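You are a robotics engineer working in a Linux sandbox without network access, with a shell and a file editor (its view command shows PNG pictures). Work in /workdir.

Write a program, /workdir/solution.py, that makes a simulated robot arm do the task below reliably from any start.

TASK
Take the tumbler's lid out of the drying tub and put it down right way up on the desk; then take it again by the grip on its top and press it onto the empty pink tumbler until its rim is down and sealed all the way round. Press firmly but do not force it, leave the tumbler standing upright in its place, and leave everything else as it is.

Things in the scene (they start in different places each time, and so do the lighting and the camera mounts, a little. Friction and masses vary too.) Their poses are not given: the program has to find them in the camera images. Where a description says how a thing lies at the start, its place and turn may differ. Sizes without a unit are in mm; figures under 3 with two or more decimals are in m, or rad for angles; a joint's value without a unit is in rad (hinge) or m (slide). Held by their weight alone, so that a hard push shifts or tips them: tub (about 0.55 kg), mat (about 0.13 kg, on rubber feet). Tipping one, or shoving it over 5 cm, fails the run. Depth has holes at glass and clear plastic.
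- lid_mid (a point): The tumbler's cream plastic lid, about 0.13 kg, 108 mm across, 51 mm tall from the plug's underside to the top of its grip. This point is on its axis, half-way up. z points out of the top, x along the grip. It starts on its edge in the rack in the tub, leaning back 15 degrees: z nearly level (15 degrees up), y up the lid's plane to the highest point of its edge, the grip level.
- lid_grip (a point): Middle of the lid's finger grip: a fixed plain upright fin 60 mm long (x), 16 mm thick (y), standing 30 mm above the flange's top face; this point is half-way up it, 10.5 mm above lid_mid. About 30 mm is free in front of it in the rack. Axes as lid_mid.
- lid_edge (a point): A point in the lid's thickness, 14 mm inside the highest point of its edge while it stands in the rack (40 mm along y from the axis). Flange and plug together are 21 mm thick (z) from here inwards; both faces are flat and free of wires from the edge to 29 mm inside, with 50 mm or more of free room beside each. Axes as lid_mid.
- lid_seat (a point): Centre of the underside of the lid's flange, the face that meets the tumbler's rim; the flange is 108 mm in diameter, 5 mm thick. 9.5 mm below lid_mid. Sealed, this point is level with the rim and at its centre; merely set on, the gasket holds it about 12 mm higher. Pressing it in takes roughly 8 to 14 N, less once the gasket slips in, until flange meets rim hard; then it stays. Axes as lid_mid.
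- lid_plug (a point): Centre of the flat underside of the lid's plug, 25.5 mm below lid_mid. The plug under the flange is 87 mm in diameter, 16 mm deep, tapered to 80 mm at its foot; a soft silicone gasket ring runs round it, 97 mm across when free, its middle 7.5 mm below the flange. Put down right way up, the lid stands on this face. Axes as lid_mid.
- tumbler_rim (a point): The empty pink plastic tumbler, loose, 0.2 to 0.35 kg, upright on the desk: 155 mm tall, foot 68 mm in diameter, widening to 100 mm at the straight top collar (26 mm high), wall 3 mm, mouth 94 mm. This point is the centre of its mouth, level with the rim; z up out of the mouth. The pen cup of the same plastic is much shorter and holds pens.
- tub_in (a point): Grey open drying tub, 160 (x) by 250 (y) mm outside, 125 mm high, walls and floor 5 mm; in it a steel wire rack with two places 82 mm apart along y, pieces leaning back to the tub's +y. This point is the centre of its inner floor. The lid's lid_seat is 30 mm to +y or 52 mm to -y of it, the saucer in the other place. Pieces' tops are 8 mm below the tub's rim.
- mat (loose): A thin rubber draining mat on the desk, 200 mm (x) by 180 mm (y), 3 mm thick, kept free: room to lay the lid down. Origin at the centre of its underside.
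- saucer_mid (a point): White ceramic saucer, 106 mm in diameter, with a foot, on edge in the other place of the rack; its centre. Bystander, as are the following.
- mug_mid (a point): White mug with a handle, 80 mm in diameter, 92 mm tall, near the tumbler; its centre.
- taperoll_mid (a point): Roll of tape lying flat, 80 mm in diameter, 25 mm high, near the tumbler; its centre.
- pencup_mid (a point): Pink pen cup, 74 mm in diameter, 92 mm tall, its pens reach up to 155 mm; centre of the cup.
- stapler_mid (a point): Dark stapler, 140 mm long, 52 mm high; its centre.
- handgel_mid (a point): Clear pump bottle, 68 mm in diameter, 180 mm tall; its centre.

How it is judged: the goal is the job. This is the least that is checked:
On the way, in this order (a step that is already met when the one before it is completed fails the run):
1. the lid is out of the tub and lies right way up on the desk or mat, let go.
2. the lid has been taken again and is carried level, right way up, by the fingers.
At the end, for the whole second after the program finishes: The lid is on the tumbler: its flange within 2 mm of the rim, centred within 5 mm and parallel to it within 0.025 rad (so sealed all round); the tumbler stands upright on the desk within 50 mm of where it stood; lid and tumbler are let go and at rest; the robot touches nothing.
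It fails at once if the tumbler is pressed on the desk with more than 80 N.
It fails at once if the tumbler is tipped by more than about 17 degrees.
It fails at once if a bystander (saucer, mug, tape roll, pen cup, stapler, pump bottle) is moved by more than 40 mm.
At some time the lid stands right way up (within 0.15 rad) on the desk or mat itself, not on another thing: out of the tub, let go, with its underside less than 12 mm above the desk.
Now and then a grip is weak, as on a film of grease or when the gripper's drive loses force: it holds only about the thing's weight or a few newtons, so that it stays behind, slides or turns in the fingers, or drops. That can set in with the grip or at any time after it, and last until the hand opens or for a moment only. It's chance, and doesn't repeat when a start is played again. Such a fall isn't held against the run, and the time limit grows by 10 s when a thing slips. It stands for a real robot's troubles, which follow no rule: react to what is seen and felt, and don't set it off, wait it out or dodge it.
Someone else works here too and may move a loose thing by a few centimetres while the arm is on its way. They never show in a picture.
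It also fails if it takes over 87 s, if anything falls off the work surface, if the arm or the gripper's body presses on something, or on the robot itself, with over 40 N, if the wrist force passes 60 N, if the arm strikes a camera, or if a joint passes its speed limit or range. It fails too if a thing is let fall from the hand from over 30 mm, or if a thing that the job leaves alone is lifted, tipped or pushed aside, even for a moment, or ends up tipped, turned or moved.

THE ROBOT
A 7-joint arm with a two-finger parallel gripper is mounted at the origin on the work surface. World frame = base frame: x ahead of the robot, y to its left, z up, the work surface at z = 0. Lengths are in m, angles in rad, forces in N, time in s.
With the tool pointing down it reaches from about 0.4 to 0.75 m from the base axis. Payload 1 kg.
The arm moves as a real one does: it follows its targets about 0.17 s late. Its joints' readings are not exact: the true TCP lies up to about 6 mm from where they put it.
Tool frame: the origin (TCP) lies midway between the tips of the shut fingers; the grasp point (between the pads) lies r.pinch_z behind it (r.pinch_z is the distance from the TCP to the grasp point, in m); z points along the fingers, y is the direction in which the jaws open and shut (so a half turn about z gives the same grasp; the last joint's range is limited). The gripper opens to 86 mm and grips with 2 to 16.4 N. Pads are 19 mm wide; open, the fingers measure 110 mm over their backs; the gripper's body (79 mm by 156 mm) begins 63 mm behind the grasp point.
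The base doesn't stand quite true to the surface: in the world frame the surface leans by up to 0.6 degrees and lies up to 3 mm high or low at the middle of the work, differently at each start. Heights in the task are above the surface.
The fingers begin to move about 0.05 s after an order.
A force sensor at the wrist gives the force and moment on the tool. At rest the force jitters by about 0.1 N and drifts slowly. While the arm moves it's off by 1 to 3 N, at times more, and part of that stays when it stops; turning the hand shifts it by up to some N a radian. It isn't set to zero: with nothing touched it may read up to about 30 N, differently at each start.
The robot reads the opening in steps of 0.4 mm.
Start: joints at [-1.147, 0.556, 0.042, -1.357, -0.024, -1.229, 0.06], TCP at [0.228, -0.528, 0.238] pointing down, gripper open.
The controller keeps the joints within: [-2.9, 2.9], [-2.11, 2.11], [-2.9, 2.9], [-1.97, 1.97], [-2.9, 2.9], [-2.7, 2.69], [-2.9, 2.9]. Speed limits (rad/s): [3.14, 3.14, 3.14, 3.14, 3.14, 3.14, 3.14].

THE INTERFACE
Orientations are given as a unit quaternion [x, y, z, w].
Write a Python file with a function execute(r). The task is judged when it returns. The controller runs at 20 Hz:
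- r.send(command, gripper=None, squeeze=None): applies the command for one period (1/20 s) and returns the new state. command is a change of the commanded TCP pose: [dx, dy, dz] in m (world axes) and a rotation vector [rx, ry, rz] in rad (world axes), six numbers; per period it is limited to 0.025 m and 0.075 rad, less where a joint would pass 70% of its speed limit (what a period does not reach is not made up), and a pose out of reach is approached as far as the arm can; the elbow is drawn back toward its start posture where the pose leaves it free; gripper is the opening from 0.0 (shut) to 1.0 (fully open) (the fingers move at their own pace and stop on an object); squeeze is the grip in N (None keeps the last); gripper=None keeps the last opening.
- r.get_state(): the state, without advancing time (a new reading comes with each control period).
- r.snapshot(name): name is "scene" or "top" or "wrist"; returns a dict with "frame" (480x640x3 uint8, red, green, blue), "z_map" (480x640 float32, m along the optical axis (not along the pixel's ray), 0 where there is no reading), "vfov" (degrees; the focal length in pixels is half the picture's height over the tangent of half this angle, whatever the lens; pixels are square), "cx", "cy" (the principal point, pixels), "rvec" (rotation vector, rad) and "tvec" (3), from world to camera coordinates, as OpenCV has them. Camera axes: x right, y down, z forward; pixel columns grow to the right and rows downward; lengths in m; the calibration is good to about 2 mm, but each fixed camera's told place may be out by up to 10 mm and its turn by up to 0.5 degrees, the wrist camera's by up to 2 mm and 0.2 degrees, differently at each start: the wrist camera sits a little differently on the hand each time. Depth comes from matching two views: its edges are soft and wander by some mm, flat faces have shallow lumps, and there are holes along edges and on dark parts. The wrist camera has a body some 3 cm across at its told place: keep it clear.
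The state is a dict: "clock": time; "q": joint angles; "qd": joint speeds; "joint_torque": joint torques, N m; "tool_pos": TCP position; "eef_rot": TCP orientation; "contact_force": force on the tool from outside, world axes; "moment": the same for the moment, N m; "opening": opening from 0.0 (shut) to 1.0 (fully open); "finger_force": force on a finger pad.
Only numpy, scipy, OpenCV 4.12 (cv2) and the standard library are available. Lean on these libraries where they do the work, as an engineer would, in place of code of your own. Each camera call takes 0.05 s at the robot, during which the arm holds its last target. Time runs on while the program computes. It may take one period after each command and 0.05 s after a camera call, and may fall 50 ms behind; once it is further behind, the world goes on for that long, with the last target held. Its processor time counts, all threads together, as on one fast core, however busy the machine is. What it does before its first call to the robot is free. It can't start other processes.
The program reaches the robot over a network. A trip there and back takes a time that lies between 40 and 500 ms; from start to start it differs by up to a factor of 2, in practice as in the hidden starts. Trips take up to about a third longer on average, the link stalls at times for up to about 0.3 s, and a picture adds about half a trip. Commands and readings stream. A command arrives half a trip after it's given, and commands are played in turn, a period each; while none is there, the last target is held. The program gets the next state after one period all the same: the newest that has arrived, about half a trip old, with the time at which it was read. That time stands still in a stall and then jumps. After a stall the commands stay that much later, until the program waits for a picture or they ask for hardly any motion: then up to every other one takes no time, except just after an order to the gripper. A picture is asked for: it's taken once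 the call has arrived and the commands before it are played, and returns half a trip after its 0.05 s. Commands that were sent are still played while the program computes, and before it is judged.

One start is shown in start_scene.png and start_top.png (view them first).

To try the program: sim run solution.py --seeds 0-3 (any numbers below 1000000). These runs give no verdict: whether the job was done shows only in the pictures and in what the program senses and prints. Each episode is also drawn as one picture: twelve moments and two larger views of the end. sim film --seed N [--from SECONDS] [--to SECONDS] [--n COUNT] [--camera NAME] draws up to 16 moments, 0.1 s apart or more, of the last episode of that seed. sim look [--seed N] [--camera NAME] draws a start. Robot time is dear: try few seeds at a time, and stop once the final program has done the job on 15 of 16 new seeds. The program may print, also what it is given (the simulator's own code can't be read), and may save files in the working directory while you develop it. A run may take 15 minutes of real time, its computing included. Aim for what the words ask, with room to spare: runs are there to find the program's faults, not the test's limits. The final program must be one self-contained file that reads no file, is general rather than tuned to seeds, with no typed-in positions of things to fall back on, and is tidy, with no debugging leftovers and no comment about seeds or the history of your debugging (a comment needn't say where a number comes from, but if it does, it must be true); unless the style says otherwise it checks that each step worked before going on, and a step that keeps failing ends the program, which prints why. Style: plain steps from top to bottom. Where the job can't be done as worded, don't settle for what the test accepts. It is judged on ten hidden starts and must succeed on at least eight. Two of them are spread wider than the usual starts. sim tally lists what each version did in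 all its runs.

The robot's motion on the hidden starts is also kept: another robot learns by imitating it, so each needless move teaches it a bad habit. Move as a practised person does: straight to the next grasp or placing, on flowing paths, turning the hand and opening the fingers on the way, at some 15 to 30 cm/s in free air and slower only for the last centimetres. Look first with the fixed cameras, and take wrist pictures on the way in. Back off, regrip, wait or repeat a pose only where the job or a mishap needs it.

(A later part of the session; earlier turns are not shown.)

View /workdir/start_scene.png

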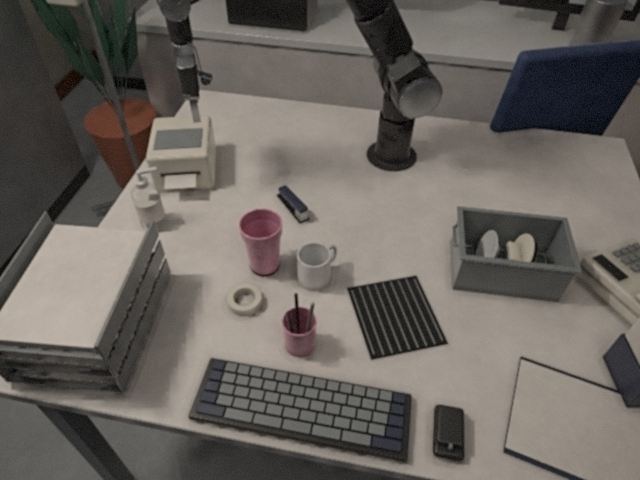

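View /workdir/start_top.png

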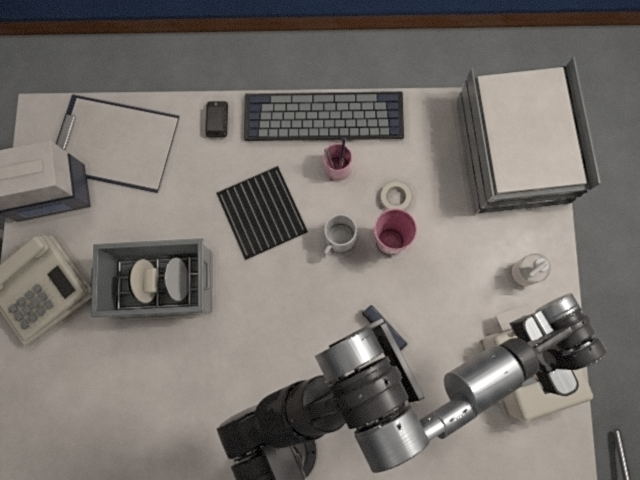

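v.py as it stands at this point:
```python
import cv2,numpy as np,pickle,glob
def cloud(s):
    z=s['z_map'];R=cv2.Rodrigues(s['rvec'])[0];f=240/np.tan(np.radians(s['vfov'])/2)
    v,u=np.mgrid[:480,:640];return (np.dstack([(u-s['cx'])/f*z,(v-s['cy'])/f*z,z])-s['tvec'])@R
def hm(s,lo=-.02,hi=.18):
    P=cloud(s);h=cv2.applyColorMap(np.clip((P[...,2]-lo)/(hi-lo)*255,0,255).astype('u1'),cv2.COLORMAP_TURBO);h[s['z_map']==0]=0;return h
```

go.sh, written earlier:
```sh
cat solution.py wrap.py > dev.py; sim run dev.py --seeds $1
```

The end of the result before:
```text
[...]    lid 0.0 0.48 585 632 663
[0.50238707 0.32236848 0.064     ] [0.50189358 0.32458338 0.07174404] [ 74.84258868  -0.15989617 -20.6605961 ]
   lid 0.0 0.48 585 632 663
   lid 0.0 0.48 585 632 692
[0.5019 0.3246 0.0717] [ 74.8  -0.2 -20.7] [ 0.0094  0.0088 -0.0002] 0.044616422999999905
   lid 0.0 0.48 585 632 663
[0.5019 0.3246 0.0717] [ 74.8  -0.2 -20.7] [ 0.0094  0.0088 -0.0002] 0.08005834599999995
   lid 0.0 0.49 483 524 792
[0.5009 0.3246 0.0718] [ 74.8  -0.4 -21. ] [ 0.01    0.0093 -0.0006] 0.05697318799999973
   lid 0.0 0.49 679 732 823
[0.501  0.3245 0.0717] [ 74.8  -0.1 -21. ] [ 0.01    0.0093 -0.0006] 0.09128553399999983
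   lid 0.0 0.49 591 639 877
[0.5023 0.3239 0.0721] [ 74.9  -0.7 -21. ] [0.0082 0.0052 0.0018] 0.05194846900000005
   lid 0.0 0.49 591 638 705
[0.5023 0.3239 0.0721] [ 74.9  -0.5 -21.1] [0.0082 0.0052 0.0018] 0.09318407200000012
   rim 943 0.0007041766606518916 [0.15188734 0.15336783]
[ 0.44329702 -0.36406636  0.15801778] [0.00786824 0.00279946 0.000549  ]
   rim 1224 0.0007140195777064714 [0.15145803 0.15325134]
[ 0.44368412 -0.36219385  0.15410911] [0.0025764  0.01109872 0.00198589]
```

```bash
cd /workdir; bash go.sh 0-0
```

```text
seed 0: ran (27.02 s, 0.22 s of it while the program computed)
  peaks (forces smoothed over 0.04 s; joint_speed as a share of its limit): {'wrist_N': 27.76, 'joint_speed': 0.31}
  printed:
      0.4 survey [507.4 324.4  64. ] [ 75.    0.  -21.3] gap 85.9 F [  6.1  11.9 -20.1] q [-1.15  0.56  0.04 -1.37 -0.02 -1.23  0.06]
       lid 0.0 0.48 491 523 780
      5.0 lid [501.7 324.2  72. ] [ 75.   -0.1 -21.2] gap 85.9 F [  7.1  11.9 -20.5] q [ 0.57  0.64  0.02 -1.4  -0.02 -1.1   2.54]
    True
      6.9 gripped [492.8 304.1  67.6] [ 1.799e+02 -1.000e-01 -1.113e+02] gap 60.3 F [  7.1  11.8 -20.3] q [ 0.59  0.76  0.01 -1.53 -0.01 -0.85  2.54]
      6.9 held [-22.   -1.1  -4.4] [-104.9    0.2  -90.1] gap 60.3 F [  7.1  11.8 -20.3] q [ 0.59  0.76  0.01 -1.53 -0.01 -0.85  2.54]
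       plan (np.float64(0.08800709160698358), np.float64(0.04437386030712535), array([ 0.54055452, -0.09771335,  0.003     ]), np.float64(-1.5918715535004226), np.float64(0.7853981633974483))
       lid 0.0 0.31 820 828 835
     10.1 held [-24.9   0.8 -15.8] [-103.9    0.7  -89.8] gap 60.3 F [  6.8  12.  -22.3] q [ 0.41  0.86 -0.28 -1.65 -0.68 -0.97  2.28]
     12.4 rocked [ 537.3 -127.8   35.3] [179.8 -45.3 -91.4] gap 60.3 F [  5.9  11.6 -21. ] q [ 0.4   1.04 -0.34 -1.67 -0.69 -0.79  2.37]
     14.7 expect [540.6 -97.7  22.4] [ 0.5 -0.4 -0.7] gap 85.9 F [  6.7  12.  -20.5] q [-0.23  0.65  0.14 -1.66 -0.12 -0.85  1.55]
       lid 0.0 0.73 766 797 819
     14.7 lid [ 549.4 -113.1   24.3] [ 0.2 -0.5  0.6] gap 85.9 F [  6.7  12.  -20.5] q [-0.23  0.65  0.14 -1.66 -0.12 -0.85  1.55]
    0.019376853790194402
    True
     16.4 held [-1.4  0.1  8.2] [ 1.798e+02 -1.000e-01 -9.010e+01] gap 60.3 F [  6.6  12.  -18.1] q [-0.22  0.77  0.09 -1.64 -0.08 -0.72  1.46]
    rim top [ 0.44866881 -0.35897579  0.15992137]
       rim 1399 0.00044877134430152104 [0.15385542 0.15548467]
    rim [ 0.4427927  -0.36363432  0.15855037]
       lid 0.0 0.55 851 880 897
     18.7 held [-6.1 -0.5  9.6] [179.7   0.  -89.6] gap 60.3 F [  6.5  12.3 -21.7] q [-0.56  0.5   0.02 -1.52  0.   -1.12  1.02]
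     18.7 sealed [ 442.3 -369.8  168.1] [-179.6    0.4  -89.4] gap 60.3 F [  6.5  12.3 -21.7] q [-0.56  0.5   0.02 -1.52  0.   -1.12  1.02]
    0 [ 0.   0.  17.5] [-0.6 -2.7 17.4] [-0.  -0.2 -0. ]
    2 [ 0.   0.  16.5] [-0.9 -2.6 17. ] [ 0.5  0.1 -0.1]
    4 [ 0.   0.  15.5] [-1.2 -2.8 16.8] [ 0.4  0.  -0. ]
    6 [ 0.   0.  14.5] [-1.3 -2.8 16.6] [-0.1 -0.   0.1]
    8 [ 0.   0.  13.5] [-1.3 -2.8 15.9] [ 0.1  0.1 -0. ]
    10 [ 0.   0.  12.5] [-1.4 -2.7 14.7] [-0.2  0.3  0.8]
    12 [ 0.   0.  11.5] [-1.3 -2.8 14.4] [-0.2  0.4  1.1]
    14 [ 0.   0.  10.5] [-1.3 -2.6 13.2] [-0.2  0.9  2.1]
    16 [0.  0.  9.5] [-1.4 -2.8 12.3] [-0.3  1.2  2.9]
    18 [0.  0.  8.5] [-1.4 -2.7 11.4] [-0.7  0.9  3.3]
    20 [0.  0.  7.5] [-1.2 -2.3 10.5] [-0.7  1.3  3.5]
    22 [0.  0.  6.5] [-1.1 -2.5  9.1] [-0.6  1.2  3.2]
    24 [0.  0.  5.5] [-1.  -2.3  8. ] [-0.5  1.3  3.3]
    26 [0.  0.  4.5] [-1.  -2.6  7.5] [-0.5  1.6  5.2]
    28 [0.  0.  3.5] [-0.9 -3.1  7.1] [-0.8  1.2  7.5]
    30 [0.  0.  2.7] [-0.9 -3.6  6.7] [-1.2  1.5 10. ]
    32 [0.  0.  2.2] [-0.8 -3.9  6.4] [-1.3  1.6 11.5]
    34 [0.  0.  1.7] [-0.7 -4.1  6.3] [-1.7  2.  12.7]
    36 [0.  0.  1.2] [-0.7 -4.1  6.3] [-1.7  2.  12.7]
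    38 [0.  0.  0.7] [-0.5 -4.7  6.1] [-2.2  2.4 16.5]
    40 [0.  0.  0.2] [-0.4 -4.8  6. ] [-2.2  2.5 17.1]
    42 [ 0.   0.  -0.3] [-0.4 -4.9  6. ] [-2.3  2.6 18. ]
    44 [ 0.   0.  -0.8] [-0.4 -5.1  6. ] [-2.4  2.3 18.5]
    46 [ 0.   0.  -1.3] [-0.4 -5.3  5.9] [-2.5  2.8 19.6]
    48 [ 0.   0.  -1.8] [-0.4 -5.7  5.8] [-2.5  2.9 20.8]
    50 [ 0.   0.  -2.3] [-0.2 -5.9  5.8] [-2.8  2.8 21.7]
    52 [ 0.   0.  -2.8] [-0.2 -6.2  5.7] [-2.9  2.5 22.8]
    54 [ 0.   0.  -3.3] [-0.1 -6.5  5.7] [-3.2  2.5 23.9]
       lid 0.0 0.6 796 841 852
     25.6 end [ 439.3 -374.5  169.8] [-15.7  -0.4 -12.9] gap 85.9 F [  6.8  11.9 -20.5] q [-0.69  0.56  0.04 -1.34 -0.02 -1.24  0.91]
    [-0.0034983  -0.01085728  0.01129139] 0.16654614274385213 0.2757379964219259
    TAG 3abd0
seed 0 drawn, picture: /workdir/pics/film_10_0.png
1 run
```

View /workdir/pics/film_10_0.png

```bash
cd /workdir; cat > show.py <<'E'
from v import *
import sys
log,pics=pickle.load(open('data/r_%s.pkl'%sys.argv[1],'rb'))
a=[s['frame'][...,::-1] for n,s,_,_ in pics][:12]
while len(a)%3:a.append(a[0]*0)
cv2.imwrite('pics/d.png',np.vstack([np.hstack(a[i:i+3]) for i in range(0,len(a),3)]))
E
python3 show.py 3abd0
```

View /workdir/pics/d.png

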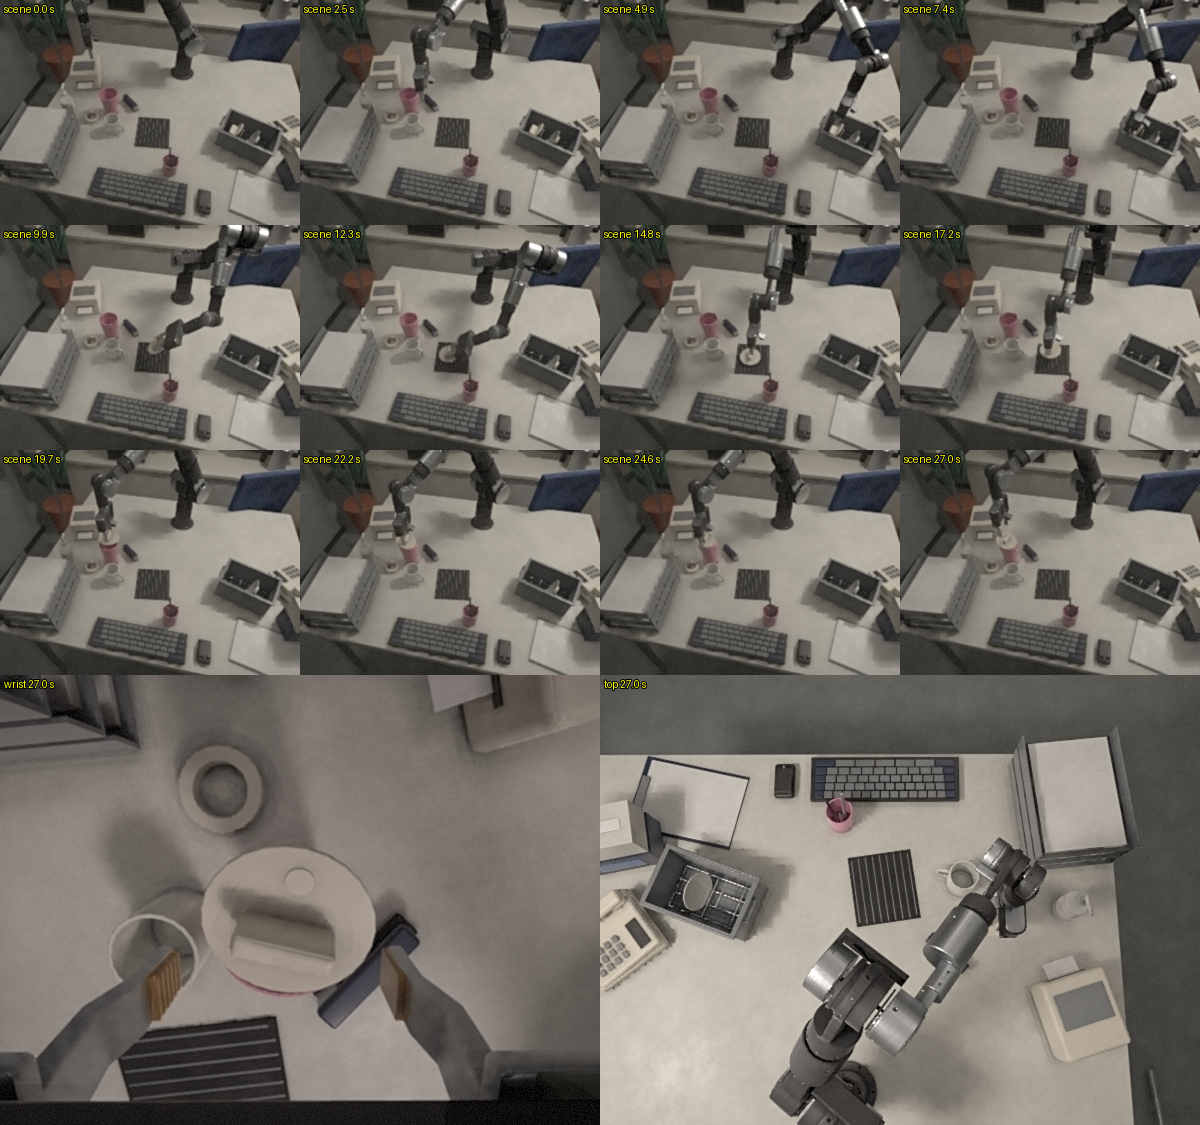

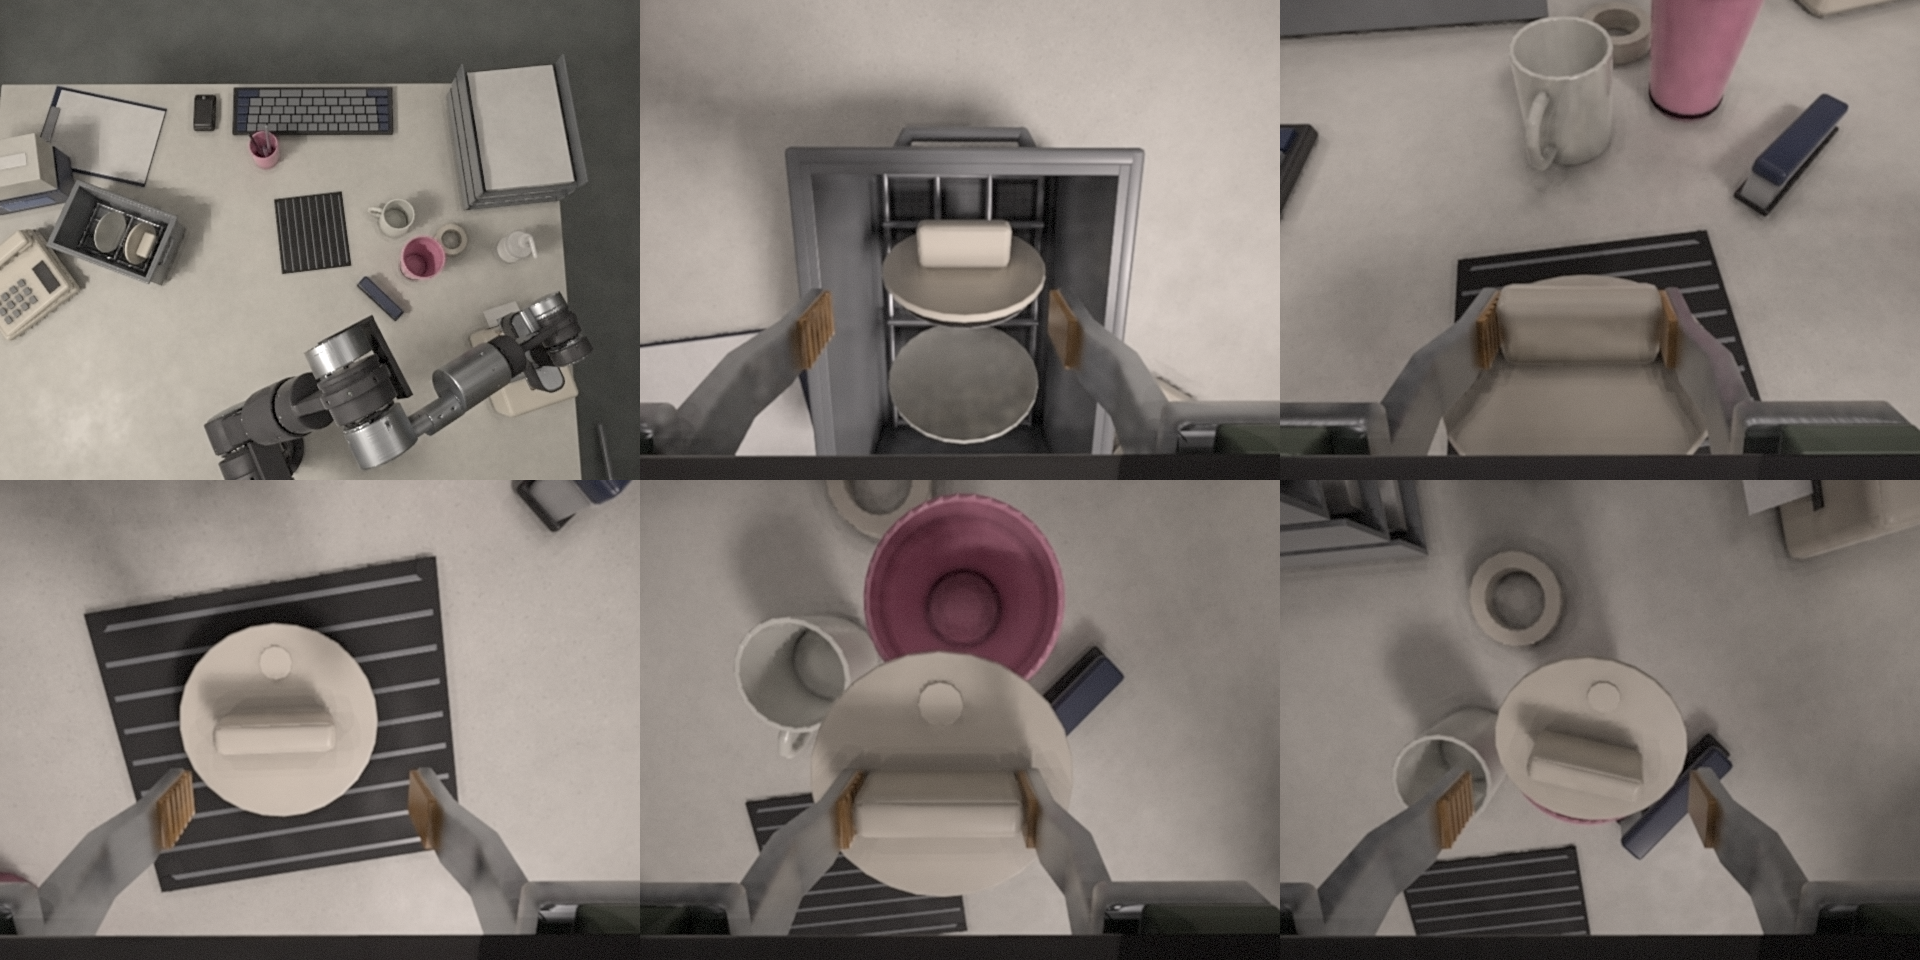

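```bash
cd /workdir; cat > trk.py <<'E'
import pickle,sys,numpy as np
from scipy.spatial.transform import Rotation as Rot
np.set_printoptions(suppress=True,linewidth=200)
log,pics=pickle.load(open('data/r_%s.pkl'%sys.argv[1],'rb'))
def fk(q):
    off=[[0,0,.2822],[0,.0942,0],[0,0,.4532],[0,-.0726,0],[0,0,.3518],[0,-.0459,0],[0,0,.3092]]
    A=Rot.identity();p=np.zeros(3);sg=[1,1,1,-1,1,-1,1]
    for i in range(7):
        A=A*Rot.from_rotvec(q[i]*sg[i]*np.array([0,0,1] if i%2==0 else [0,1,0]));p=p+A.apply(off[i])
    return p,A*Rot.from_rotvec([0,0,np.pi])
p,R=fk([-1.147, 0.556, 0.042, -1.357, -0.024, -1.229, 0.06]);print(p)
a,b,st=map(int,sys.argv[2:5]);pk=[k for *_,k in pics]
for i,(c,g,sq,s) in enumerate(log):
    p=p+c[:3];R=Rot.from_rotvec(c[3:])*R
    if a<=i<b and (i%st==0 or i+1 in pk or i in pk):print(i,'P' if i in pk else ' ','%.2f'%s['clock'],(p*1e3).round(1),((s['tool_pos']-p)*1e3).round(1),((Rot.from_quat(s['eef_rot'])*R.inv()).as_rotvec()*1e3).round(),s['contact_force'].round(1),s['moment'].round(2),'%.1f %.1f %.2f'%(s['opening']*86,s['finger_force'],abs(s['qd']).max()))
E
python3 trk.py 3abd0 0 1000 3
```

```text
[ 0.22741964 -0.52816921  0.23845634]
0 P 0.43 [ 227.5 -528.1  238.5] [-0.4  3.8 -3. ] [9. 1. 0.] [  6.1  11.8 -20.2] [ 0.37 -0.02  0.1 ] 85.9 0.0 0.00
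3   0.58 [ 231.9 -525.5  238.5] [-4.6  1.2 -3. ] [9. 1. 4.] [  6.1  12.  -20.5] [ 0.37 -0.03  0.1 ] 85.9 0.0 0.00
6   0.72 [ 250.  -514.8  238.5] [-22.8  -9.5  -3. ] [ 9.  1. 21.] [  6.1  11.9 -20.3] [ 0.37 -0.01  0.1 ] 85.9 0.0 0.00
9   0.87 [ 281.7 -495.9  238.5] [-54.  -28.1  -2.9] [ 9.  1. 45.] [  5.6  11.4 -20.7] [0.35 0.01 0.1 ] 85.9 0.0 0.11
12   1.05 [ 317.6 -474.5  238.5] [-74.7 -43.5  -0.7] [ 4. -1. 66.] [  5.5  11.9 -20.2] [0.36 0.02 0.1 ] 85.9 0.0 0.37
15   1.18 [ 352.5 -451.5  238.5] [-87.7 -56.6   1.4] [-1. -3. 81.] [  6.  11. -20.] [0.38 0.01 0.11] 85.9 0.0 0.57
18   1.32 [ 384.5 -424.9  238.5] [-87.8 -64.6   1.6] [-1. -4. 89.] [  4.8  12.1 -21. ] [ 0.41 -0.01  0.12] 85.9 0.0 0.68
21   1.47 [ 413.8 -395.   238.5] [-82.4 -71.8   1.6] [-1. -4. 91.] [  6.5  11.8 -20.6] [ 0.39 -0.03  0.12] 85.9 0.0 0.71
24   1.65 [ 442.3 -364.2  238.5] [-70.7 -71.2   1.6] [-0. -4. 84.] [  6.7  12.8 -19.4] [ 0.42 -0.02  0.11] 85.9 0.0 0.68
27   1.77 [ 469.  -332.2  238.5] [-74.1 -82.1   1.6] [ 1. -5. 93.] [  6.1  13.6 -21.1] [ 0.43 -0.02  0.11] 85.9 0.0 0.69
30   1.94 [ 491.7 -297.3  238.5] [-63.7 -82.6   1.6] [ 1. -5. 87.] [  7.8  11.9 -20.7] [ 0.43 -0.02  0.11] 85.9 0.0 0.71
33   2.08 [ 511.3 -260.3  238.5] [-58.7 -91.8   2.5] [-0. -7. 90.] [  6.5  11.7 -20.6] [ 0.43 -0.03  0.11] 85.9 0.0 0.71
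36   2.23 [ 529.9 -222.7  238.5] [-52.1 -96.1   3.7] [-1. -9. 90.] [  5.8  11.5 -19.9] [ 0.44 -0.02  0.13] 85.9 0.0 0.71
39   2.39 [ 546.2 -184.3  238.5] [-44.2 -94.5   3.7] [ 0. -9. 87.] [  6.1  11.3 -21. ] [ 0.45 -0.03  0.12] 85.9 0.0 0.70
42   2.51 [ 557.7 -144.3  238.5] [ -40.9 -105.9    3.8] [ 0. -9. 94.] [  5.7  11.  -21.2] [ 0.44 -0.03  0.12] 85.9 0.0 0.71
45   2.67 [ 565.8 -103.2  238.5] [ -30.4 -106.8    3.9] [  1. -10.  92.] [  6.7  12.  -20.6] [ 0.46 -0.03  0.13] 85.9 0.0 0.71
48   2.80 [573.  -61.8 238.5] [ -24.5 -113.5    3.7] [ 2. -9. 95.] [  7.7  11.8 -21.6] [ 0.45 -0.04  0.12] 85.9 0.0 0.70
51   2.97 [577.6 -20.4 238.5] [ -16.6 -109.8    3.8] [  3. -10.  92.] [  7.3  12.3 -19.6] [ 0.48 -0.04  0.13] 85.9 0.0 0.70
54   3.15 [577.   21.2 238.5] [  -7.2 -101.3    3.9] [ 4. -9. 84.] [  6.8  12.  -20.7] [ 0.48 -0.01  0.13] 85.9 0.0 0.70
57   3.29 [573.1  63.  238.5] [   2.2 -104.     3.8] [ 5. -9. 85.] [  7.2  11.6 -20.7] [ 0.48 -0.05  0.13] 85.9 0.0 0.70
60   3.43 [568.4 104.6 238. ] [   9.  -107.9    4.2] [ 5. -8. 88.] [  6.7  11.8 -19.3] [ 0.48 -0.05  0.13] 85.9 0.0 0.68
63   3.58 [561.1 144.8 233.9] [  14.9 -106.7    8.3] [ 6. -9. 89.] [  6.9  11.7 -20.4] [ 0.5  -0.05  0.13] 85.9 0.0 0.70
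66   3.72 [549.4 182.7 223.2] [  22.7 -107.7   18.9] [ 6. -8. 91.] [  6.4  11.2 -20.5] [ 0.5  -0.06  0.13] 85.9 0.0 0.70
69   3.89 [534.9 219.  208.5] [ 29.9 -96.5  31.7] [ 6. -6. 83.] [  7.5  11.8 -21.1] [ 0.51 -0.09  0.13] 85.9 0.0 0.69
72   4.05 [520.2 254.8 193.3] [ 37.8 -90.   42. ] [  8. -13.  80.] [  7.7  11.8 -19.5] [ 0.53 -0.1   0.13] 85.9 0.0 0.66
75   4.19 [507.9 284.4 180.7] [ 38.  -84.9  43.1] [  7. -13.  77.] [  7.8  10.5 -20.1] [ 0.51 -0.06  0.14] 85.9 0.0 0.65
78   4.33 [501.7 299.4 174.3] [ 31.7 -67.8  36.6] [  6. -12.  63.] [  6.2  11.8 -20.1] [ 0.53 -0.05  0.13] 85.9 0.0 0.63
81   4.49 [500.5 302.4 173. ] [ 17.  -32.8  22. ] [  7. -11.  37.] [  7.   12.8 -20.9] [ 0.55 -0.07  0.13] 85.9 0.0 0.51
82   4.54 [500.5 302.4 173. ] [ 12.9 -23.2  18. ] [  7. -10.  30.] [  7.5  13.1 -21.1] [ 0.56 -0.05  0.13] 85.9 0.0 0.44
83 P 5.00 [500.4 302.4 172.8] [ 1.2 -0.5  1.8] [ 1. -3. -1.] [  7.   11.6 -20.4] [ 0.55 -0.07  0.13] 85.9 0.0 0.01
84   5.04 [500.2 302.5 171.8] [ 1.3 -0.5  2.4] [ 1. -2. -1.] [  6.8  11.5 -20.4] [ 0.54 -0.08  0.12] 85.9 0.0 0.01
87   5.18 [497.8 303.  161.1] [ 3.4 -0.8 12.5] [-2. -1. -2.] [  6.9  11.4 -20.4] [ 0.54 -0.09  0.13] 85.9 0.0 0.00
90   5.34 [494.1 303.7 143.7] [ 6.9 -1.3 28.9] [-4. -0. -2.] [  7.   11.6 -19.9] [ 0.54 -0.08  0.13] 85.9 0.0 0.06
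93   5.49 [492.4 304.1 125.9] [ 6.9 -0.9 39.7] [-4. -1. -2.] [  7.1  11.3 -19.5] [ 0.55 -0.1   0.13] 85.9 0.0 0.20
96   5.64 [492.3 304.1 107.9] [ 3.6 -0.5 43.3] [-2.  0. -1.] [  6.3  11.6 -20.1] [ 0.54 -0.09  0.13] 85.9 0.0 0.28
99   5.80 [492.3 304.1  90.6] [ 0.8  0.2 42.6] [-1.  0. -0.] [  7.3  11.7 -20. ] [ 0.54 -0.07  0.13] 85.9 0.0 0.28
102   5.94 [492.3 304.1  79.2] [ 0.4  0.2 37.3] [-0. -0. -1.] [  7.7  11.7 -19.9] [ 0.53 -0.08  0.12] 85.9 0.0 0.27
105   6.10 [492.3 304.1  72.8] [ 0.2  0.1 24.9] [-0.  0. -1.] [  7.3  12.3 -20.1] [ 0.54 -0.09  0.12] 85.9 0.0 0.23
108   6.23 [492.3 304.1  68.3] [-0.2 -0.1 17.1] [-1.  1. -1.] [  6.4  11.2 -20.4] [ 0.53 -0.08  0.13] 85.9 0.0 0.15
111   6.38 [492.3 304.1  67.3] [ 0.3  0.2 10.2] [ 0. -0. -1.] [  7.   11.6 -20.2] [ 0.54 -0.09  0.13] 85.9 0.0 0.10
114   6.55 [492.3 304.1  67.3] [0.1 0.2 3.7] [ 0. -0. -1.] [  6.5  11.3 -20.4] [ 0.54 -0.08  0.12] 85.9 0.0 0.06
117   6.70 [492.3 304.1  67.3] [0.1 0.2 0.9] [ 0. -0. -1.] [  7.2  11.9 -20.1] [ 0.54 -0.09  0.13] 85.9 0.0 0.02
120   6.83 [492.3 304.1  67.3] [0.2 0.2 0.4] [ 0. -1. -1.] [  6.7  12.  -20.2] [ 0.54 -0.08  0.13] 73.3 0.0 0.01
123   7.00 [492.3 304.1  67.4] [ 0.4 -0.   0.2] [ 0. -1. -1.] [  7.1  11.9 -20.1] [ 0.47 -0.14  0.12] 60.3 16.4 0.03
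126   7.15 [492.7 305.1  71.5] [ 0.  -1.  -3.9] [ 0. -1. -1.] [  7.1  11.6 -20. ] [ 0.47 -0.13  0.12] 60.3 16.4 0.00
129   7.29 [494.  308.4  84.8] [ -1.2  -4.4 -17.3] [ 0. -1. -1.] [  7.1  11.7 -20.1] [ 0.47 -0.15  0.14] 60.3 16.4 0.00
132   7.44 [495.4 312.1 105.8] [ -3.   -8.2 -38.2] [-1.  0. -2.] [  7.9  12.5 -20.5] [ 0.58 -0.31  0.11] 60.3 16.4 0.08
135   7.55 [496.  313.6 139.2] [ -6.5 -10.  -70.2] [-6. 10. -3.] [  8.2  13.2 -23.8] [ 0.84 -0.27  0.13] 60.3 16.4 0.21
138   7.73 [496.2 312.1 178.9] [ -2.7  -5.5 -87. ] [-2.  5. -8.] [  7.1  12.6 -21.8] [ 0.52 -0.14  0.13] 60.3 16.4 0.33
141   7.89 [498.  294.7 203.4] [ -3.9  15.1 -82.8] [ 44.  -3. -27.] [  7.5  12.6 -21.8] [ 0.53 -0.07  0.13] 60.3 16.4 0.50
144   8.05 [501.9 257.3 207.9] [ -7.   53.6 -47.9] [139. -25. -65.] [  6.7  12.5 -22.3] [ 0.54 -0.09  0.12] 60.3 16.4 0.59
147   8.18 [506.1 215.5 207.9] [-11.1  89.6 -19.2] [230. -45. -99.] [  6.5  13.2 -20.6] [ 0.62 -0.07  0.14] 60.3 16.4 0.56
150   8.35 [510.4 173.7 207.9] [-13.8 104.2  -4.6] [ 266.  -49. -106.] [  5.8  11.4 -21.4] [ 0.74 -0.08  0.14] 60.3 16.4 0.44
153   8.47 [514.7 131.9 207.9] [-13.2 113.6   2.2] [ 298.  -63. -118.] [  6.2  11.5 -20.1] [ 0.77 -0.14  0.17] 60.3 16.4 0.50
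156   8.65 [519.   90.2 207.9] [ -9.5 109.8   4. ] [ 288.  -66. -110.] [  7.2   9.9 -22.7] [ 0.96 -0.12  0.2 ] 60.3 16.4 0.53
159   8.79 [523.2  48.6 207. ] [ -9.6 111.9   4. ] [ 289.  -66. -111.] [  8.1  12.  -22.1] [ 1.07 -0.07  0.21] 60.3 16.4 0.55
162   8.92 [527.2   9.7 197.5] [ -9.5 116.3  13.1] [261. -62. -99.] [  6.3  12.1 -21.1] [ 1.18 -0.06  0.24] 60.3 16.4 0.56
165   9.09 [530.9 -25.7 176.6] [ -8.2 102.9  33.2] [145. -39. -52.] [  5.9  10.7 -21.1] [ 1.28 -0.02  0.26] 60.3 16.4 0.54
168   9.22 [534.4 -60.3 153.2] [ -7.3 103.1  51.7] [ 70. -26. -19.] [  6.1  11.7 -23. ] [1.35 0.03 0.26] 60.3 16.4 0.41
171   9.40 [537.5 -90.7 132.6] [-4.8 90.4 54.6] [ 25. -18.   0.] [  5.4  11.5 -20.8] [1.39 0.04 0.27] 60.3 16.4 0.58
174   9.53 [ 538.9 -104.1  123.5] [-2.3 74.2 45.9] [ 16. -17.   4.] [  6.6  12.1 -22.5] [1.39 0.04 0.29] 60.3 16.4 0.61
176   9.64 [ 539.  -105.2  122.7] [ 0.6 48.6 29.4] [ 13. -15.   4.] [  8.4  10.1 -21.7] [1.39 0.03 0.28] 60.3 16.4 0.55
177 P 10.05 [ 539.  -105.2  122.7] [2.1 5.  1.7] [ 5. -7.  3.] [  6.4  12.  -22.6] [1.41 0.03 0.27] 60.3 16.4 0.04
180   10.17 [ 539.  -106.1  121.3] [1.5 3.9 2.2] [ 3. -5.  2.] [  6.6  12.2 -22.2] [1.42 0.02 0.29] 60.3 16.4 0.01
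183   10.33 [ 538.9 -113.3  110.1] [ 0.9  9.3 13. ] [ 1. -3.  0.] [  6.9  11.6 -22.4] [1.4  0.02 0.27] 60.3 16.4 0.03
186   10.50 [ 538.7 -122.9   94.9] [ 1.2 17.7 27.2] [ 1. -3.  1.] [  6.8  11.9 -21.4] [1.41 0.03 0.27] 60.3 16.4 0.08
189   10.65 [ 538.6 -132.6   79.7] [ 1.2 22.5 34.1] [ 1. -1.  2.] [  7.2  11.3 -21.3] [1.41 0.01 0.27] 60.3 16.4 0.21
192   10.79 [ 538.4 -141.5   65.2] [ 0.5 22.4 35.6] [-0.  0.  0.] [  5.4  10.7 -21.5] [1.37 0.02 0.27] 60.3 13.6 0.24
195   10.94 [ 538.4 -144.6   56.3] [ 0.5 16.1 29.5] [-0. -0.  0.] [  7.   11.2 -22.6] [1.43 0.01 0.28] 60.3 16.4 0.25
198   11.07 [ 538.4 -144.6   50.3] [ 0.3  8.5 23.8] [-0. -0. -0.] [  7.1  11.6 -22.6] [1.41 0.02 0.27] 60.3 16.4 0.23
201   11.23 [ 538.4 -144.6   46.2] [-0.2  1.6 14.9] [-0.  1. -1.] [  6.3  11.9 -22.4] [1.41 0.03 0.27] 60.3 16.4 0.13
204   11.39 [ 538.4 -144.6   45.8] [0.4 0.5 8.2] [-1. -1.  0.] [  6.6  13.5 -19.1] [ 1.17 -0.05  0.32] 60.3 16.4 0.08
207   11.55 [ 538.4 -142.6   44.9] [ 0.8 -4.   8.3] [-9. -1.  0.] [ 6.1 18.1 -7.7] [0.35 0.21 0.17] 60.3 16.4 0.04
210   11.67 [ 538.6 -137.2   42.7] [  0.6 -10.    6.5] [-5. -2. -0.] [  7.3  14.7 -14.4] [ 0.83 -0.09  0.37] 60.3 4.0 0.03
213   11.82 [ 538.8 -132.    39.8] [  0.5 -15.    9. ] [-7. -1.  2.] [  7.3  14.9 -14. ] [ 0.81 -0.06  0.35] 60.3 4.0 0.02
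216   11.99 [ 538.9 -127.1   36.4] [  0.2 -16.1   9.5] [-4. -1.  3.] [  8.2  13.7 -17. ] [ 0.98 -0.2   0.48] 60.3 4.0 0.06
219   12.13 [ 539.1 -122.6   32.5] [ -0.7 -15.9  10. ] [-2. -1. -1.] [  8.2  12.1 -20.4] [ 1.18 -0.2   0.47] 60.3 4.0 0.08
222   12.30 [ 539.2 -120.5   30.6] [ -2.5 -13.5   8.6] [-5.  1. -6.] [  6.5  11.3 -21.6] [ 1.21 -0.    0.3 ] 60.3 4.0 0.06
225   12.44 [ 539.2 -120.5   30.6] [-1.8 -7.4  4.7] [-3.  1. -4.] [  5.9  11.6 -21. ] [1.2  0.05 0.21] 60.3 4.0 0.06
228   12.57 [ 539.2 -120.5   30.6] [-1.7 -5.8  4.3] [-8.  1. -7.] [  5.6   9.7 -16.7] [0.47 0.1  0.09] 60.3 4.0 0.03
231   12.75 [ 539.2 -120.5   30.6] [-1.6 -3.9  3. ] [-7. -2. -9.] [  5.4  10.1 -15.6] [ 0.15 -0.05 -0.01] 61.7 3.4 0.20
234   12.88 [ 539.2 -120.5   32.5] [-2.5 -2.7  1. ] [ -8.  -0. -10.] [  2.9  11.5 -12.4] [ 0.07  0.29 -0.26] 80.8 4.2 0.06
237   13.04 [ 539.1 -120.2   42.3] [-2.6 -2.5 -9. ] [-19.  -1. -11.] [  3.3  10.7 -12. ] [-0.    0.16 -0.23] 85.9 4.4 0.02
240   13.20 [ 539.1 -118.5   54.3] [ -2.7  -4.  -20.9] [-90.   0. -13.] [  3.9   9.8 -11.9] [-0.19  0.07 -0.21] 85.9 4.4 0.03
243   13.35 [ 539.  -115.5   62.7] [ -3.   -6.1 -28.7] [-209.   10.   -6.] [  5.6   8.  -17.6] [0.41 0.04 0.01] 85.9 1.6 0.31
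246   13.50 [ 538.9 -112.3   70.6] [  3.4   1.3 -27.9] [-294.    5.   13.] [  6.5  13.2 -21.1] [1.28 0.   0.29] 85.9 0.0 0.45
249   13.65 [ 538.8 -109.2   78.4] [  2.2  -2.8 -24.7] [-336.    8.    6.] [  5.9  11.5 -21.4] [1.15 0.02 0.23] 85.9 0.0 0.71
252   13.77 [ 538.7 -106.    86.2] [  2.1  -4.  -25.6] [-374.   10.    5.] [  6.3  11.8 -19.9] [ 1.1  -0.01  0.24] 85.9 0.0 0.84
255   13.95 [ 538.6 -103.2   92.9] [  1.6  -4.3 -22.3] [-325.    9.    2.] [  5.3  11.7 -20.2] [ 0.92 -0.01  0.19] 85.9 0.0 0.94
258   14.07 [ 538.6 -102.1   95.7] [ -0.5  -3.3 -19.1] [-260.   12.    2.] [  7.   12.4 -19.5] [ 0.79 -0.05  0.17] 85.9 0.0 0.97
260   14.20 [ 538.6 -102.    96. ] [ -3.1  -1.9 -13.8] [-156.   15.   -0.] [  6.5  12.1 -20.5] [ 0.68 -0.04  0.15] 85.9 0.0 0.87
261 P 14.59 [ 538.6 -102.    96. ] [-1.4  1.6 -2.7] [-5.  5.  1.] [  6.7  12.1 -20.6] [ 0.48 -0.06  0.12] 85.9 0.0 0.08
264   14.76 [ 538.7 -102.1   95.8] [-0.5  1.5 -0.8] [-1.  2.  1.] [  6.6  12.  -20.5] [ 0.48 -0.05  0.12] 85.9 0.0 0.02
267   14.92 [ 541.4 -105.2   90.2] [-2.7  4.7  5.4] [-2.  5. -5.] [  6.7  11.6 -20.7] [ 0.47 -0.06  0.12] 85.9 0.0 0.03
270   15.06 [ 547.4 -111.9   76.3] [-7.7 11.9 19.7] [ -5.  12. -19.] [  6.6  12.4 -20.2] [ 0.48 -0.06  0.13] 85.9 0.0 0.04
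273   15.20 [ 549.9 -114.7   59.6] [-9.9 10.8 37.2] [ -9.  13. -25.] [  6.1  11.6 -19.9] [ 0.47 -0.    0.12] 85.9 0.0 0.11
276   15.34 [ 549.9 -114.8   45.2] [-4.2  9.9 43.4] [ -5.   3. -10.] [  6.2  12.4 -20.6] [ 0.51 -0.04  0.13] 85.9 0.0 0.20
279   15.51 [ 549.9 -114.8   37.7] [-1.2  2.4 32.3] [-2.  1. -4.] [  6.7  11.4 -20.1] [ 0.44 -0.04  0.12] 85.9 0.0 0.22
282   15.67 [ 549.9 -114.8   33.4] [ 1.5  0.6 19.9] [ 1. -2. -2.] [  7.7  12.3 -20.8] [ 0.49 -0.04  0.13] 85.9 0.0 0.19
285   15.82 [ 549.9 -114.8   32.7] [ 2.1 -3.2 10.6] [-1. -4. -6.] [  6.9  11.6 -20.2] [ 0.43 -0.03  0.13] 85.9 0.0 0.11
288   15.96 [ 549.9 -114.8   32.7] [ 1.2 -1.   4.1] [ 0. -2. -3.] [  6.8  12.5 -20.6] [ 0.48 -0.03  0.13] 85.9 0.0 0.06
291   16.12 [ 549.9 -114.8   32.7] [ 0.6 -0.5  1.1] [ 0. -2. -2.] [  6.8  12.1 -20.1] [ 0.46 -0.03  0.13] 85.9 0.0 0.04
294   16.24 [ 549.9 -114.8   32.7] [0.1 0.1 0.4] [ 0. -1. -1.] [  6.7  11.9 -20.1] [ 0.46 -0.03  0.13] 81.9 0.0 0.03
297   16.40 [ 549.9 -114.8   32.7] [-0.5  0.3 -0.2] [ 0.  0. -0.] [  6.6  12.  -18.1] [ 0.49 -0.08  0.14] 60.3 16.4 0.03
300   16.52 [ 549.9 -114.8   37.2] [-0.5  0.3 -4.7] [ 0. -0. -0.] [  7.7  12.  -18.7] [ 0.45 -0.19  0.12] 60.3 16.4 0.03
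303   16.69 [ 549.9 -114.8   62.2] [ -0.5   0.3 -29.6] [ 0. -0. -0.] [  7.3  12.2 -18.2] [ 0.47 -0.1   0.12] 60.3 16.4 0.03
306   16.86 [ 549.9 -114.8  102.7] [ -1.2   0.5 -70. ] [ 1.  2. -0.] [  7.8  11.6 -21.2] [ 0.44 -0.11  0.13] 60.3 16.4 0.15
309   17.01 [ 549.9 -114.8  144.7] [  -5.6    1.6 -103.3] [ 5. 17. -1.] [  6.1  11.3 -23. ] [0.46 0.03 0.12] 60.3 16.4 0.33
312   17.17 [ 549.3 -116.   185.3] [  -1.5    1.7 -107.7] [ 2.  9. -1.] [  6.6  12.5 -21.1] [ 0.47 -0.03  0.13] 60.3 16.4 0.56
315   17.30 [ 541.5 -130.2  211.1] [  6.6  15.6 -97.7] [ 1.  8. -1.] [  5.4  12.5 -21.8] [ 0.46 -0.04  0.13] 60.3 16.4 0.62
318   17.47 [ 523.9 -162.6  216.3] [ 24.2  47.4 -56.8] [-1.  7. -1.] [  7.3  12.  -22.2] [ 0.45 -0.04  0.12] 60.3 16.4 0.60
321   17.61 [ 503.8 -199.4  216.3] [ 42.   79.8 -24.1] [-0.  3.  4.] [  7.4  13.9 -21.3] [ 0.53 -0.06  0.13] 60.3 16.4 0.37
324   17.72 [ 483.7 -236.3  216.3] [ 55.2 104.1 -10.3] [2. 2. 8.] [  5.7  13.8 -21.1] [ 0.55 -0.07  0.13] 60.3 16.4 0.38
327   17.92 [ 464.2 -272.1  216.3] [54.1 94.8 -0.6] [-0. -3.  6.] [  7.1  13.4 -21.5] [ 0.46 -0.01  0.13] 60.3 16.4 0.53
330   18.06 [ 451.5 -295.5  216.3] [47.4 84.2 -0.3] [1. 1. 6.] [  6.2  12.4 -21.6] [ 0.47 -0.03  0.12] 60.3 16.4 0.55
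333   18.18 [ 448.7 -300.6  216.3] [33.4 58.5 -0.1] [1. 1. 5.] [  5.7  10.8 -22.5] [ 0.45 -0.02  0.13] 60.3 16.4 0.53
334   18.22 [ 448.7 -300.7  216.3] [29.2 50.5 -0.1] [1. 1. 4.] [  5.8  10.4 -21.7] [ 0.42 -0.03  0.12] 60.3 16.4 0.52
335 P 18.68 [ 448.7 -300.7  216.3] [1.4 2.7 1.5] [-1. -3.  2.] [  6.5  12.3 -21.7] [ 0.47 -0.02  0.13] 60.3 16.4 0.02
336   18.74 [ 448.7 -300.8  216.3] [1.2 2.2 1.6] [-1. -3.  2.] [  6.3  12.1 -21.3] [ 0.46 -0.    0.14] 60.3 16.4 0.02
339   18.89 [ 448.2 -304.9  215.4] [1.2 5.7 1.3] [ 0. -2.  1.] [  7.   12.3 -21.6] [ 0.46 -0.03  0.13] 60.3 16.4 0.01
342   19.04 [ 446.8 -318.3  212.7] [ 2.1 17.8  3.8] [-0. -2. -0.] [  6.6  11.9 -21.7] [ 0.46 -0.02  0.13] 60.3 16.4 0.01
345   19.17 [ 444.9 -335.7  209.1] [ 4.  33.4  7. ] [ 0. -4.  1.] [  6.7  12.5 -21.3] [ 0.5  -0.03  0.14] 60.3 16.4 0.06
348   19.31 [ 443.  -353.2  205.5] [ 4.9 41.9  8.7] [ 0. -5. -1.] [  5.9  12.3 -21.7] [ 0.49 -0.02  0.13] 60.3 16.4 0.15
351   19.47 [ 441.5 -367.2  201.5] [ 3.7 39.1  9.2] [ 1. -5. -5.] [  6.1  12.2 -21.8] [ 0.48 -0.03  0.13] 60.3 16.4 0.19
354   19.63 [ 440.9 -372.2  196.2] [ 0.9 23.6 10.7] [-1. -2. -7.] [  6.1  12.6 -21.4] [ 0.44 -0.01  0.13] 60.3 16.4 0.19
357   19.79 [ 440.9 -372.5  190.3] [ 0.4  9.3 12.1] [-0. -1. -4.] [  6.4  12.  -21.7] [ 0.43 -0.04  0.13] 60.3 16.4 0.13
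360   19.92 [ 440.9 -372.5  185.9] [-0.9  3.  12.5] [ 1.  2. -3.] [  6.6  11.4 -21.2] [ 0.42 -0.04  0.13] 60.3 16.4 0.07
363   20.09 [ 440.9 -372.5  184.7] [1.3 0.2 8.5] [-1. -2. -1.] [  7.   12.1 -21.6] [ 0.47 -0.03  0.13] 60.3 16.4 0.08
366   20.24 [ 440.9 -372.5  184.6] [ 2.1 -0.8  4.6] [-2. -4. -0.] [  6.3  11.8 -21.6] [ 0.46 -0.03  0.12] 60.3 16.4 0.06
369   20.38 [ 440.9 -372.5  184.6] [ 1.1 -0.   1.4] [-0. -2. -0.] [  6.8  11.9 -21.5] [ 0.46 -0.03  0.13] 60.3 16.4 0.02
372   20.52 [ 440.9 -372.5  183.6] [0.7 0.  1.7] [-0. -2. -0.] [  6.7  11.8 -21.4] [ 0.45 -0.04  0.13] 60.3 16.4 0.01
375   20.69 [ 440.9 -372.5  182.1] [ 0.2 -0.1  2.8] [-0. -1. -0.] [  7.1  11.9 -21.5] [ 0.45 -0.04  0.12] 60.3 16.4 0.00
378   20.84 [ 440.9 -372.5  180.6] [ 0.1 -0.1  3.7] [-0. -1. -1.] [  6.9  11.9 -21.3] [ 0.45 -0.05  0.12] 60.3 16.4 0.02
381   20.99 [ 440.9 -372.5  179.1] [-0.  -0.   3.7] [ 0. -0. -1.] [  6.6  12.2 -20.7] [ 0.49 -0.02  0.12] 60.3 16.4 0.01
384   21.13 [ 440.9 -372.5  177.6] [ 0.1 -0.   4.2] [-0. -1. -1.] [  6.8  12.8 -20. ] [0.53 0.01 0.12] 60.3 16.4 0.02
387   21.28 [ 440.9 -372.5  176.1] [ 0.  -0.1  4.3] [-0. -1. -1.] [  6.5  13.1 -18.6] [0.56 0.1  0.11] 60.3 16.4 0.03
390   21.41 [ 440.9 -372.5  174.6] [0.1 0.2 4.4] [ 0. -0. -0.] [  6.2  13.5 -18. ] [0.59 0.16 0.11] 60.3 16.4 0.02
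393   21.58 [ 440.9 -372.5  173.1] [0.3 0.1 4.1] [-0. -1. -0.] [  6.1  13.1 -18.2] [0.6  0.15 0.11] 60.3 16.4 0.03
396   21.73 [ 440.9 -372.5  171.6] [0.5 0.3 4.1] [ 0. -1. -0.] [  6.4  13.2 -16.9] [0.62 0.17 0.11] 60.3 17.3 0.02
399   21.88 [ 440.9 -372.5  170.1] [ 0.5 -0.5  5.1] [-2. -1. -0.] [  6.   13.1 -14. ] [0.61 0.3  0.1 ] 60.3 19.3 0.01
402   22.04 [ 440.9 -372.5  169.1] [ 0.6 -1.1  5.5] [-4. -2. -0.] [  5.4  13.5 -10.9] [0.62 0.41 0.1 ] 60.3 21.3 0.01
405   22.15 [ 440.9 -372.5  168.4] [ 0.7 -1.4  6.1] [-4. -2. -0.] [ 5.1 13.9 -8.7] [0.69 0.53 0.08] 60.3 21.5 0.01
408   22.15 [ 440.9 -372.5  167.6] [ 0.7 -1.4  6.8] [-4. -2. -0.] [ 5.1 13.9 -8.7] [0.69 0.53 0.08] 60.3 21.5 0.01
411   22.49 [ 440.9 -372.5  166.9] [ 1.  -2.2  7.3] [-7. -3. -0.] [ 4.6 14.4 -4.4] [0.79 0.71 0.08] 60.3 22.9 0.00
414   22.62 [ 440.9 -372.5  166.1] [ 1.  -2.3  8. ] [-7. -4. -0.] [ 4.4 14.3 -3.4] [0.8  0.76 0.07] 60.3 23.6 0.01
417   22.79 [ 440.9 -372.5  165.4] [ 1.  -2.6  8.6] [-8. -4. -0.] [ 4.3 14.6 -1.9] [0.82 0.84 0.06] 60.3 24.7 0.02
420   22.94 [ 440.9 -372.5  164.6] [ 1.1 -3.2  9.3] [-9. -4. -0.] [ 4.  14.7 -0.2] [0.79 0.87 0.06] 60.3 25.4 0.01
423   23.09 [ 440.9 -372.5  163.9] [ 1.2 -3.6 10. ] [-10.  -5.   0.] [ 3.8 14.4  1.3] [0.77 0.96 0.06] 60.3 26.3 0.01
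426   23.24 [ 440.9 -372.5  163.1] [ 1.3 -3.9 10.6] [-11.  -5.   0.] [ 3.4 14.5  3. ] [0.79 1.04 0.05] 60.3 27.0 0.01
429   23.36 [ 440.9 -374.3  165.6] [ 1.4 -2.6  8.2] [-9. -5.  1.] [ 3.4 14.6  4.1] [0.77 1.11 0.04] 60.3 27.8 0.01
432   23.53 [ 440.8 -377.7  170.3] [1.5 0.4 3.3] [-5. -4.  2.] [ 3.1 14.9  5.9] [0.76 1.19 0.04] 60.3 28.7 0.01
435   23.68 [ 440.8 -379.1  172.3] [1.6 1.4 1.3] [-4. -4.  2.] [ 2.6 14.4  7.4] [0.75 1.27 0.03] 60.3 29.2 0.00
438   23.81 [ 440.8 -379.1  172.3] [1.6 1.2 1.3] [-4. -4.  3.] [ 3.2 14.6  7. ] [0.75 1.22 0.04] 60.3 29.3 0.01
441   23.99 [ 440.8 -379.1  172.3] [ 1.2 -0.3  1.5] [-5. -3.  2.] [ 4.2 14.   3.1] [0.67 0.85 0.07] 60.3 28.5 0.02
444   24.06 [ 440.8 -379.1  174.2] [ 1.1 -0.6 -0.4] [-5. -3.  2.] [ 4.6 14.3 -0.4] [0.64 0.63 0.1 ] 61.0 10.0 0.03
447   24.06 [ 440.8 -379.1  184.9] [  1.1  -0.6 -11.1] [-5. -3.  2.] [ 4.6 14.3 -0.4] [0.64 0.63 0.1 ] 61.0 10.0 0.03
450   24.43 [ 440.8 -379.1  202.3] [  2.9  -0.7 -28.8] [-5. -6.  3.] [ 7.4 12.4 -7. ] [0.49 0.09 0.12] 85.9 6.8 0.01
453   24.58 [ 440.8 -379.1  220.2] [  2.7  -0.7 -46.8] [-5. -6.  3.] [ 7.5 12.5 -7.5] [ 0.49 -0.01  0.13] 85.9 6.5 0.02
456   24.71 [ 440.8 -379.1  235.5] [  2.5   0.6 -61.9] [-1. -3.  3.] [  7.8  12.6 -11.8] [ 0.53 -0.32  0.12] 85.9 4.6 0.09
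459   24.87 [ 440.8 -379.1  241.8] [ -3.    3.1 -62.5] [11. 12.  1.] [  6.   12.7 -21.7] [ 0.5  -0.    0.12] 85.9 0.0 0.28
461   24.99 [ 440.8 -379.1  242.3] [ -1.8   0.2 -44.7] [ 4.  6. -0.] [  6.1  10.8 -20.4] [ 0.45 -0.05  0.12] 85.9 0.0 0.28
```

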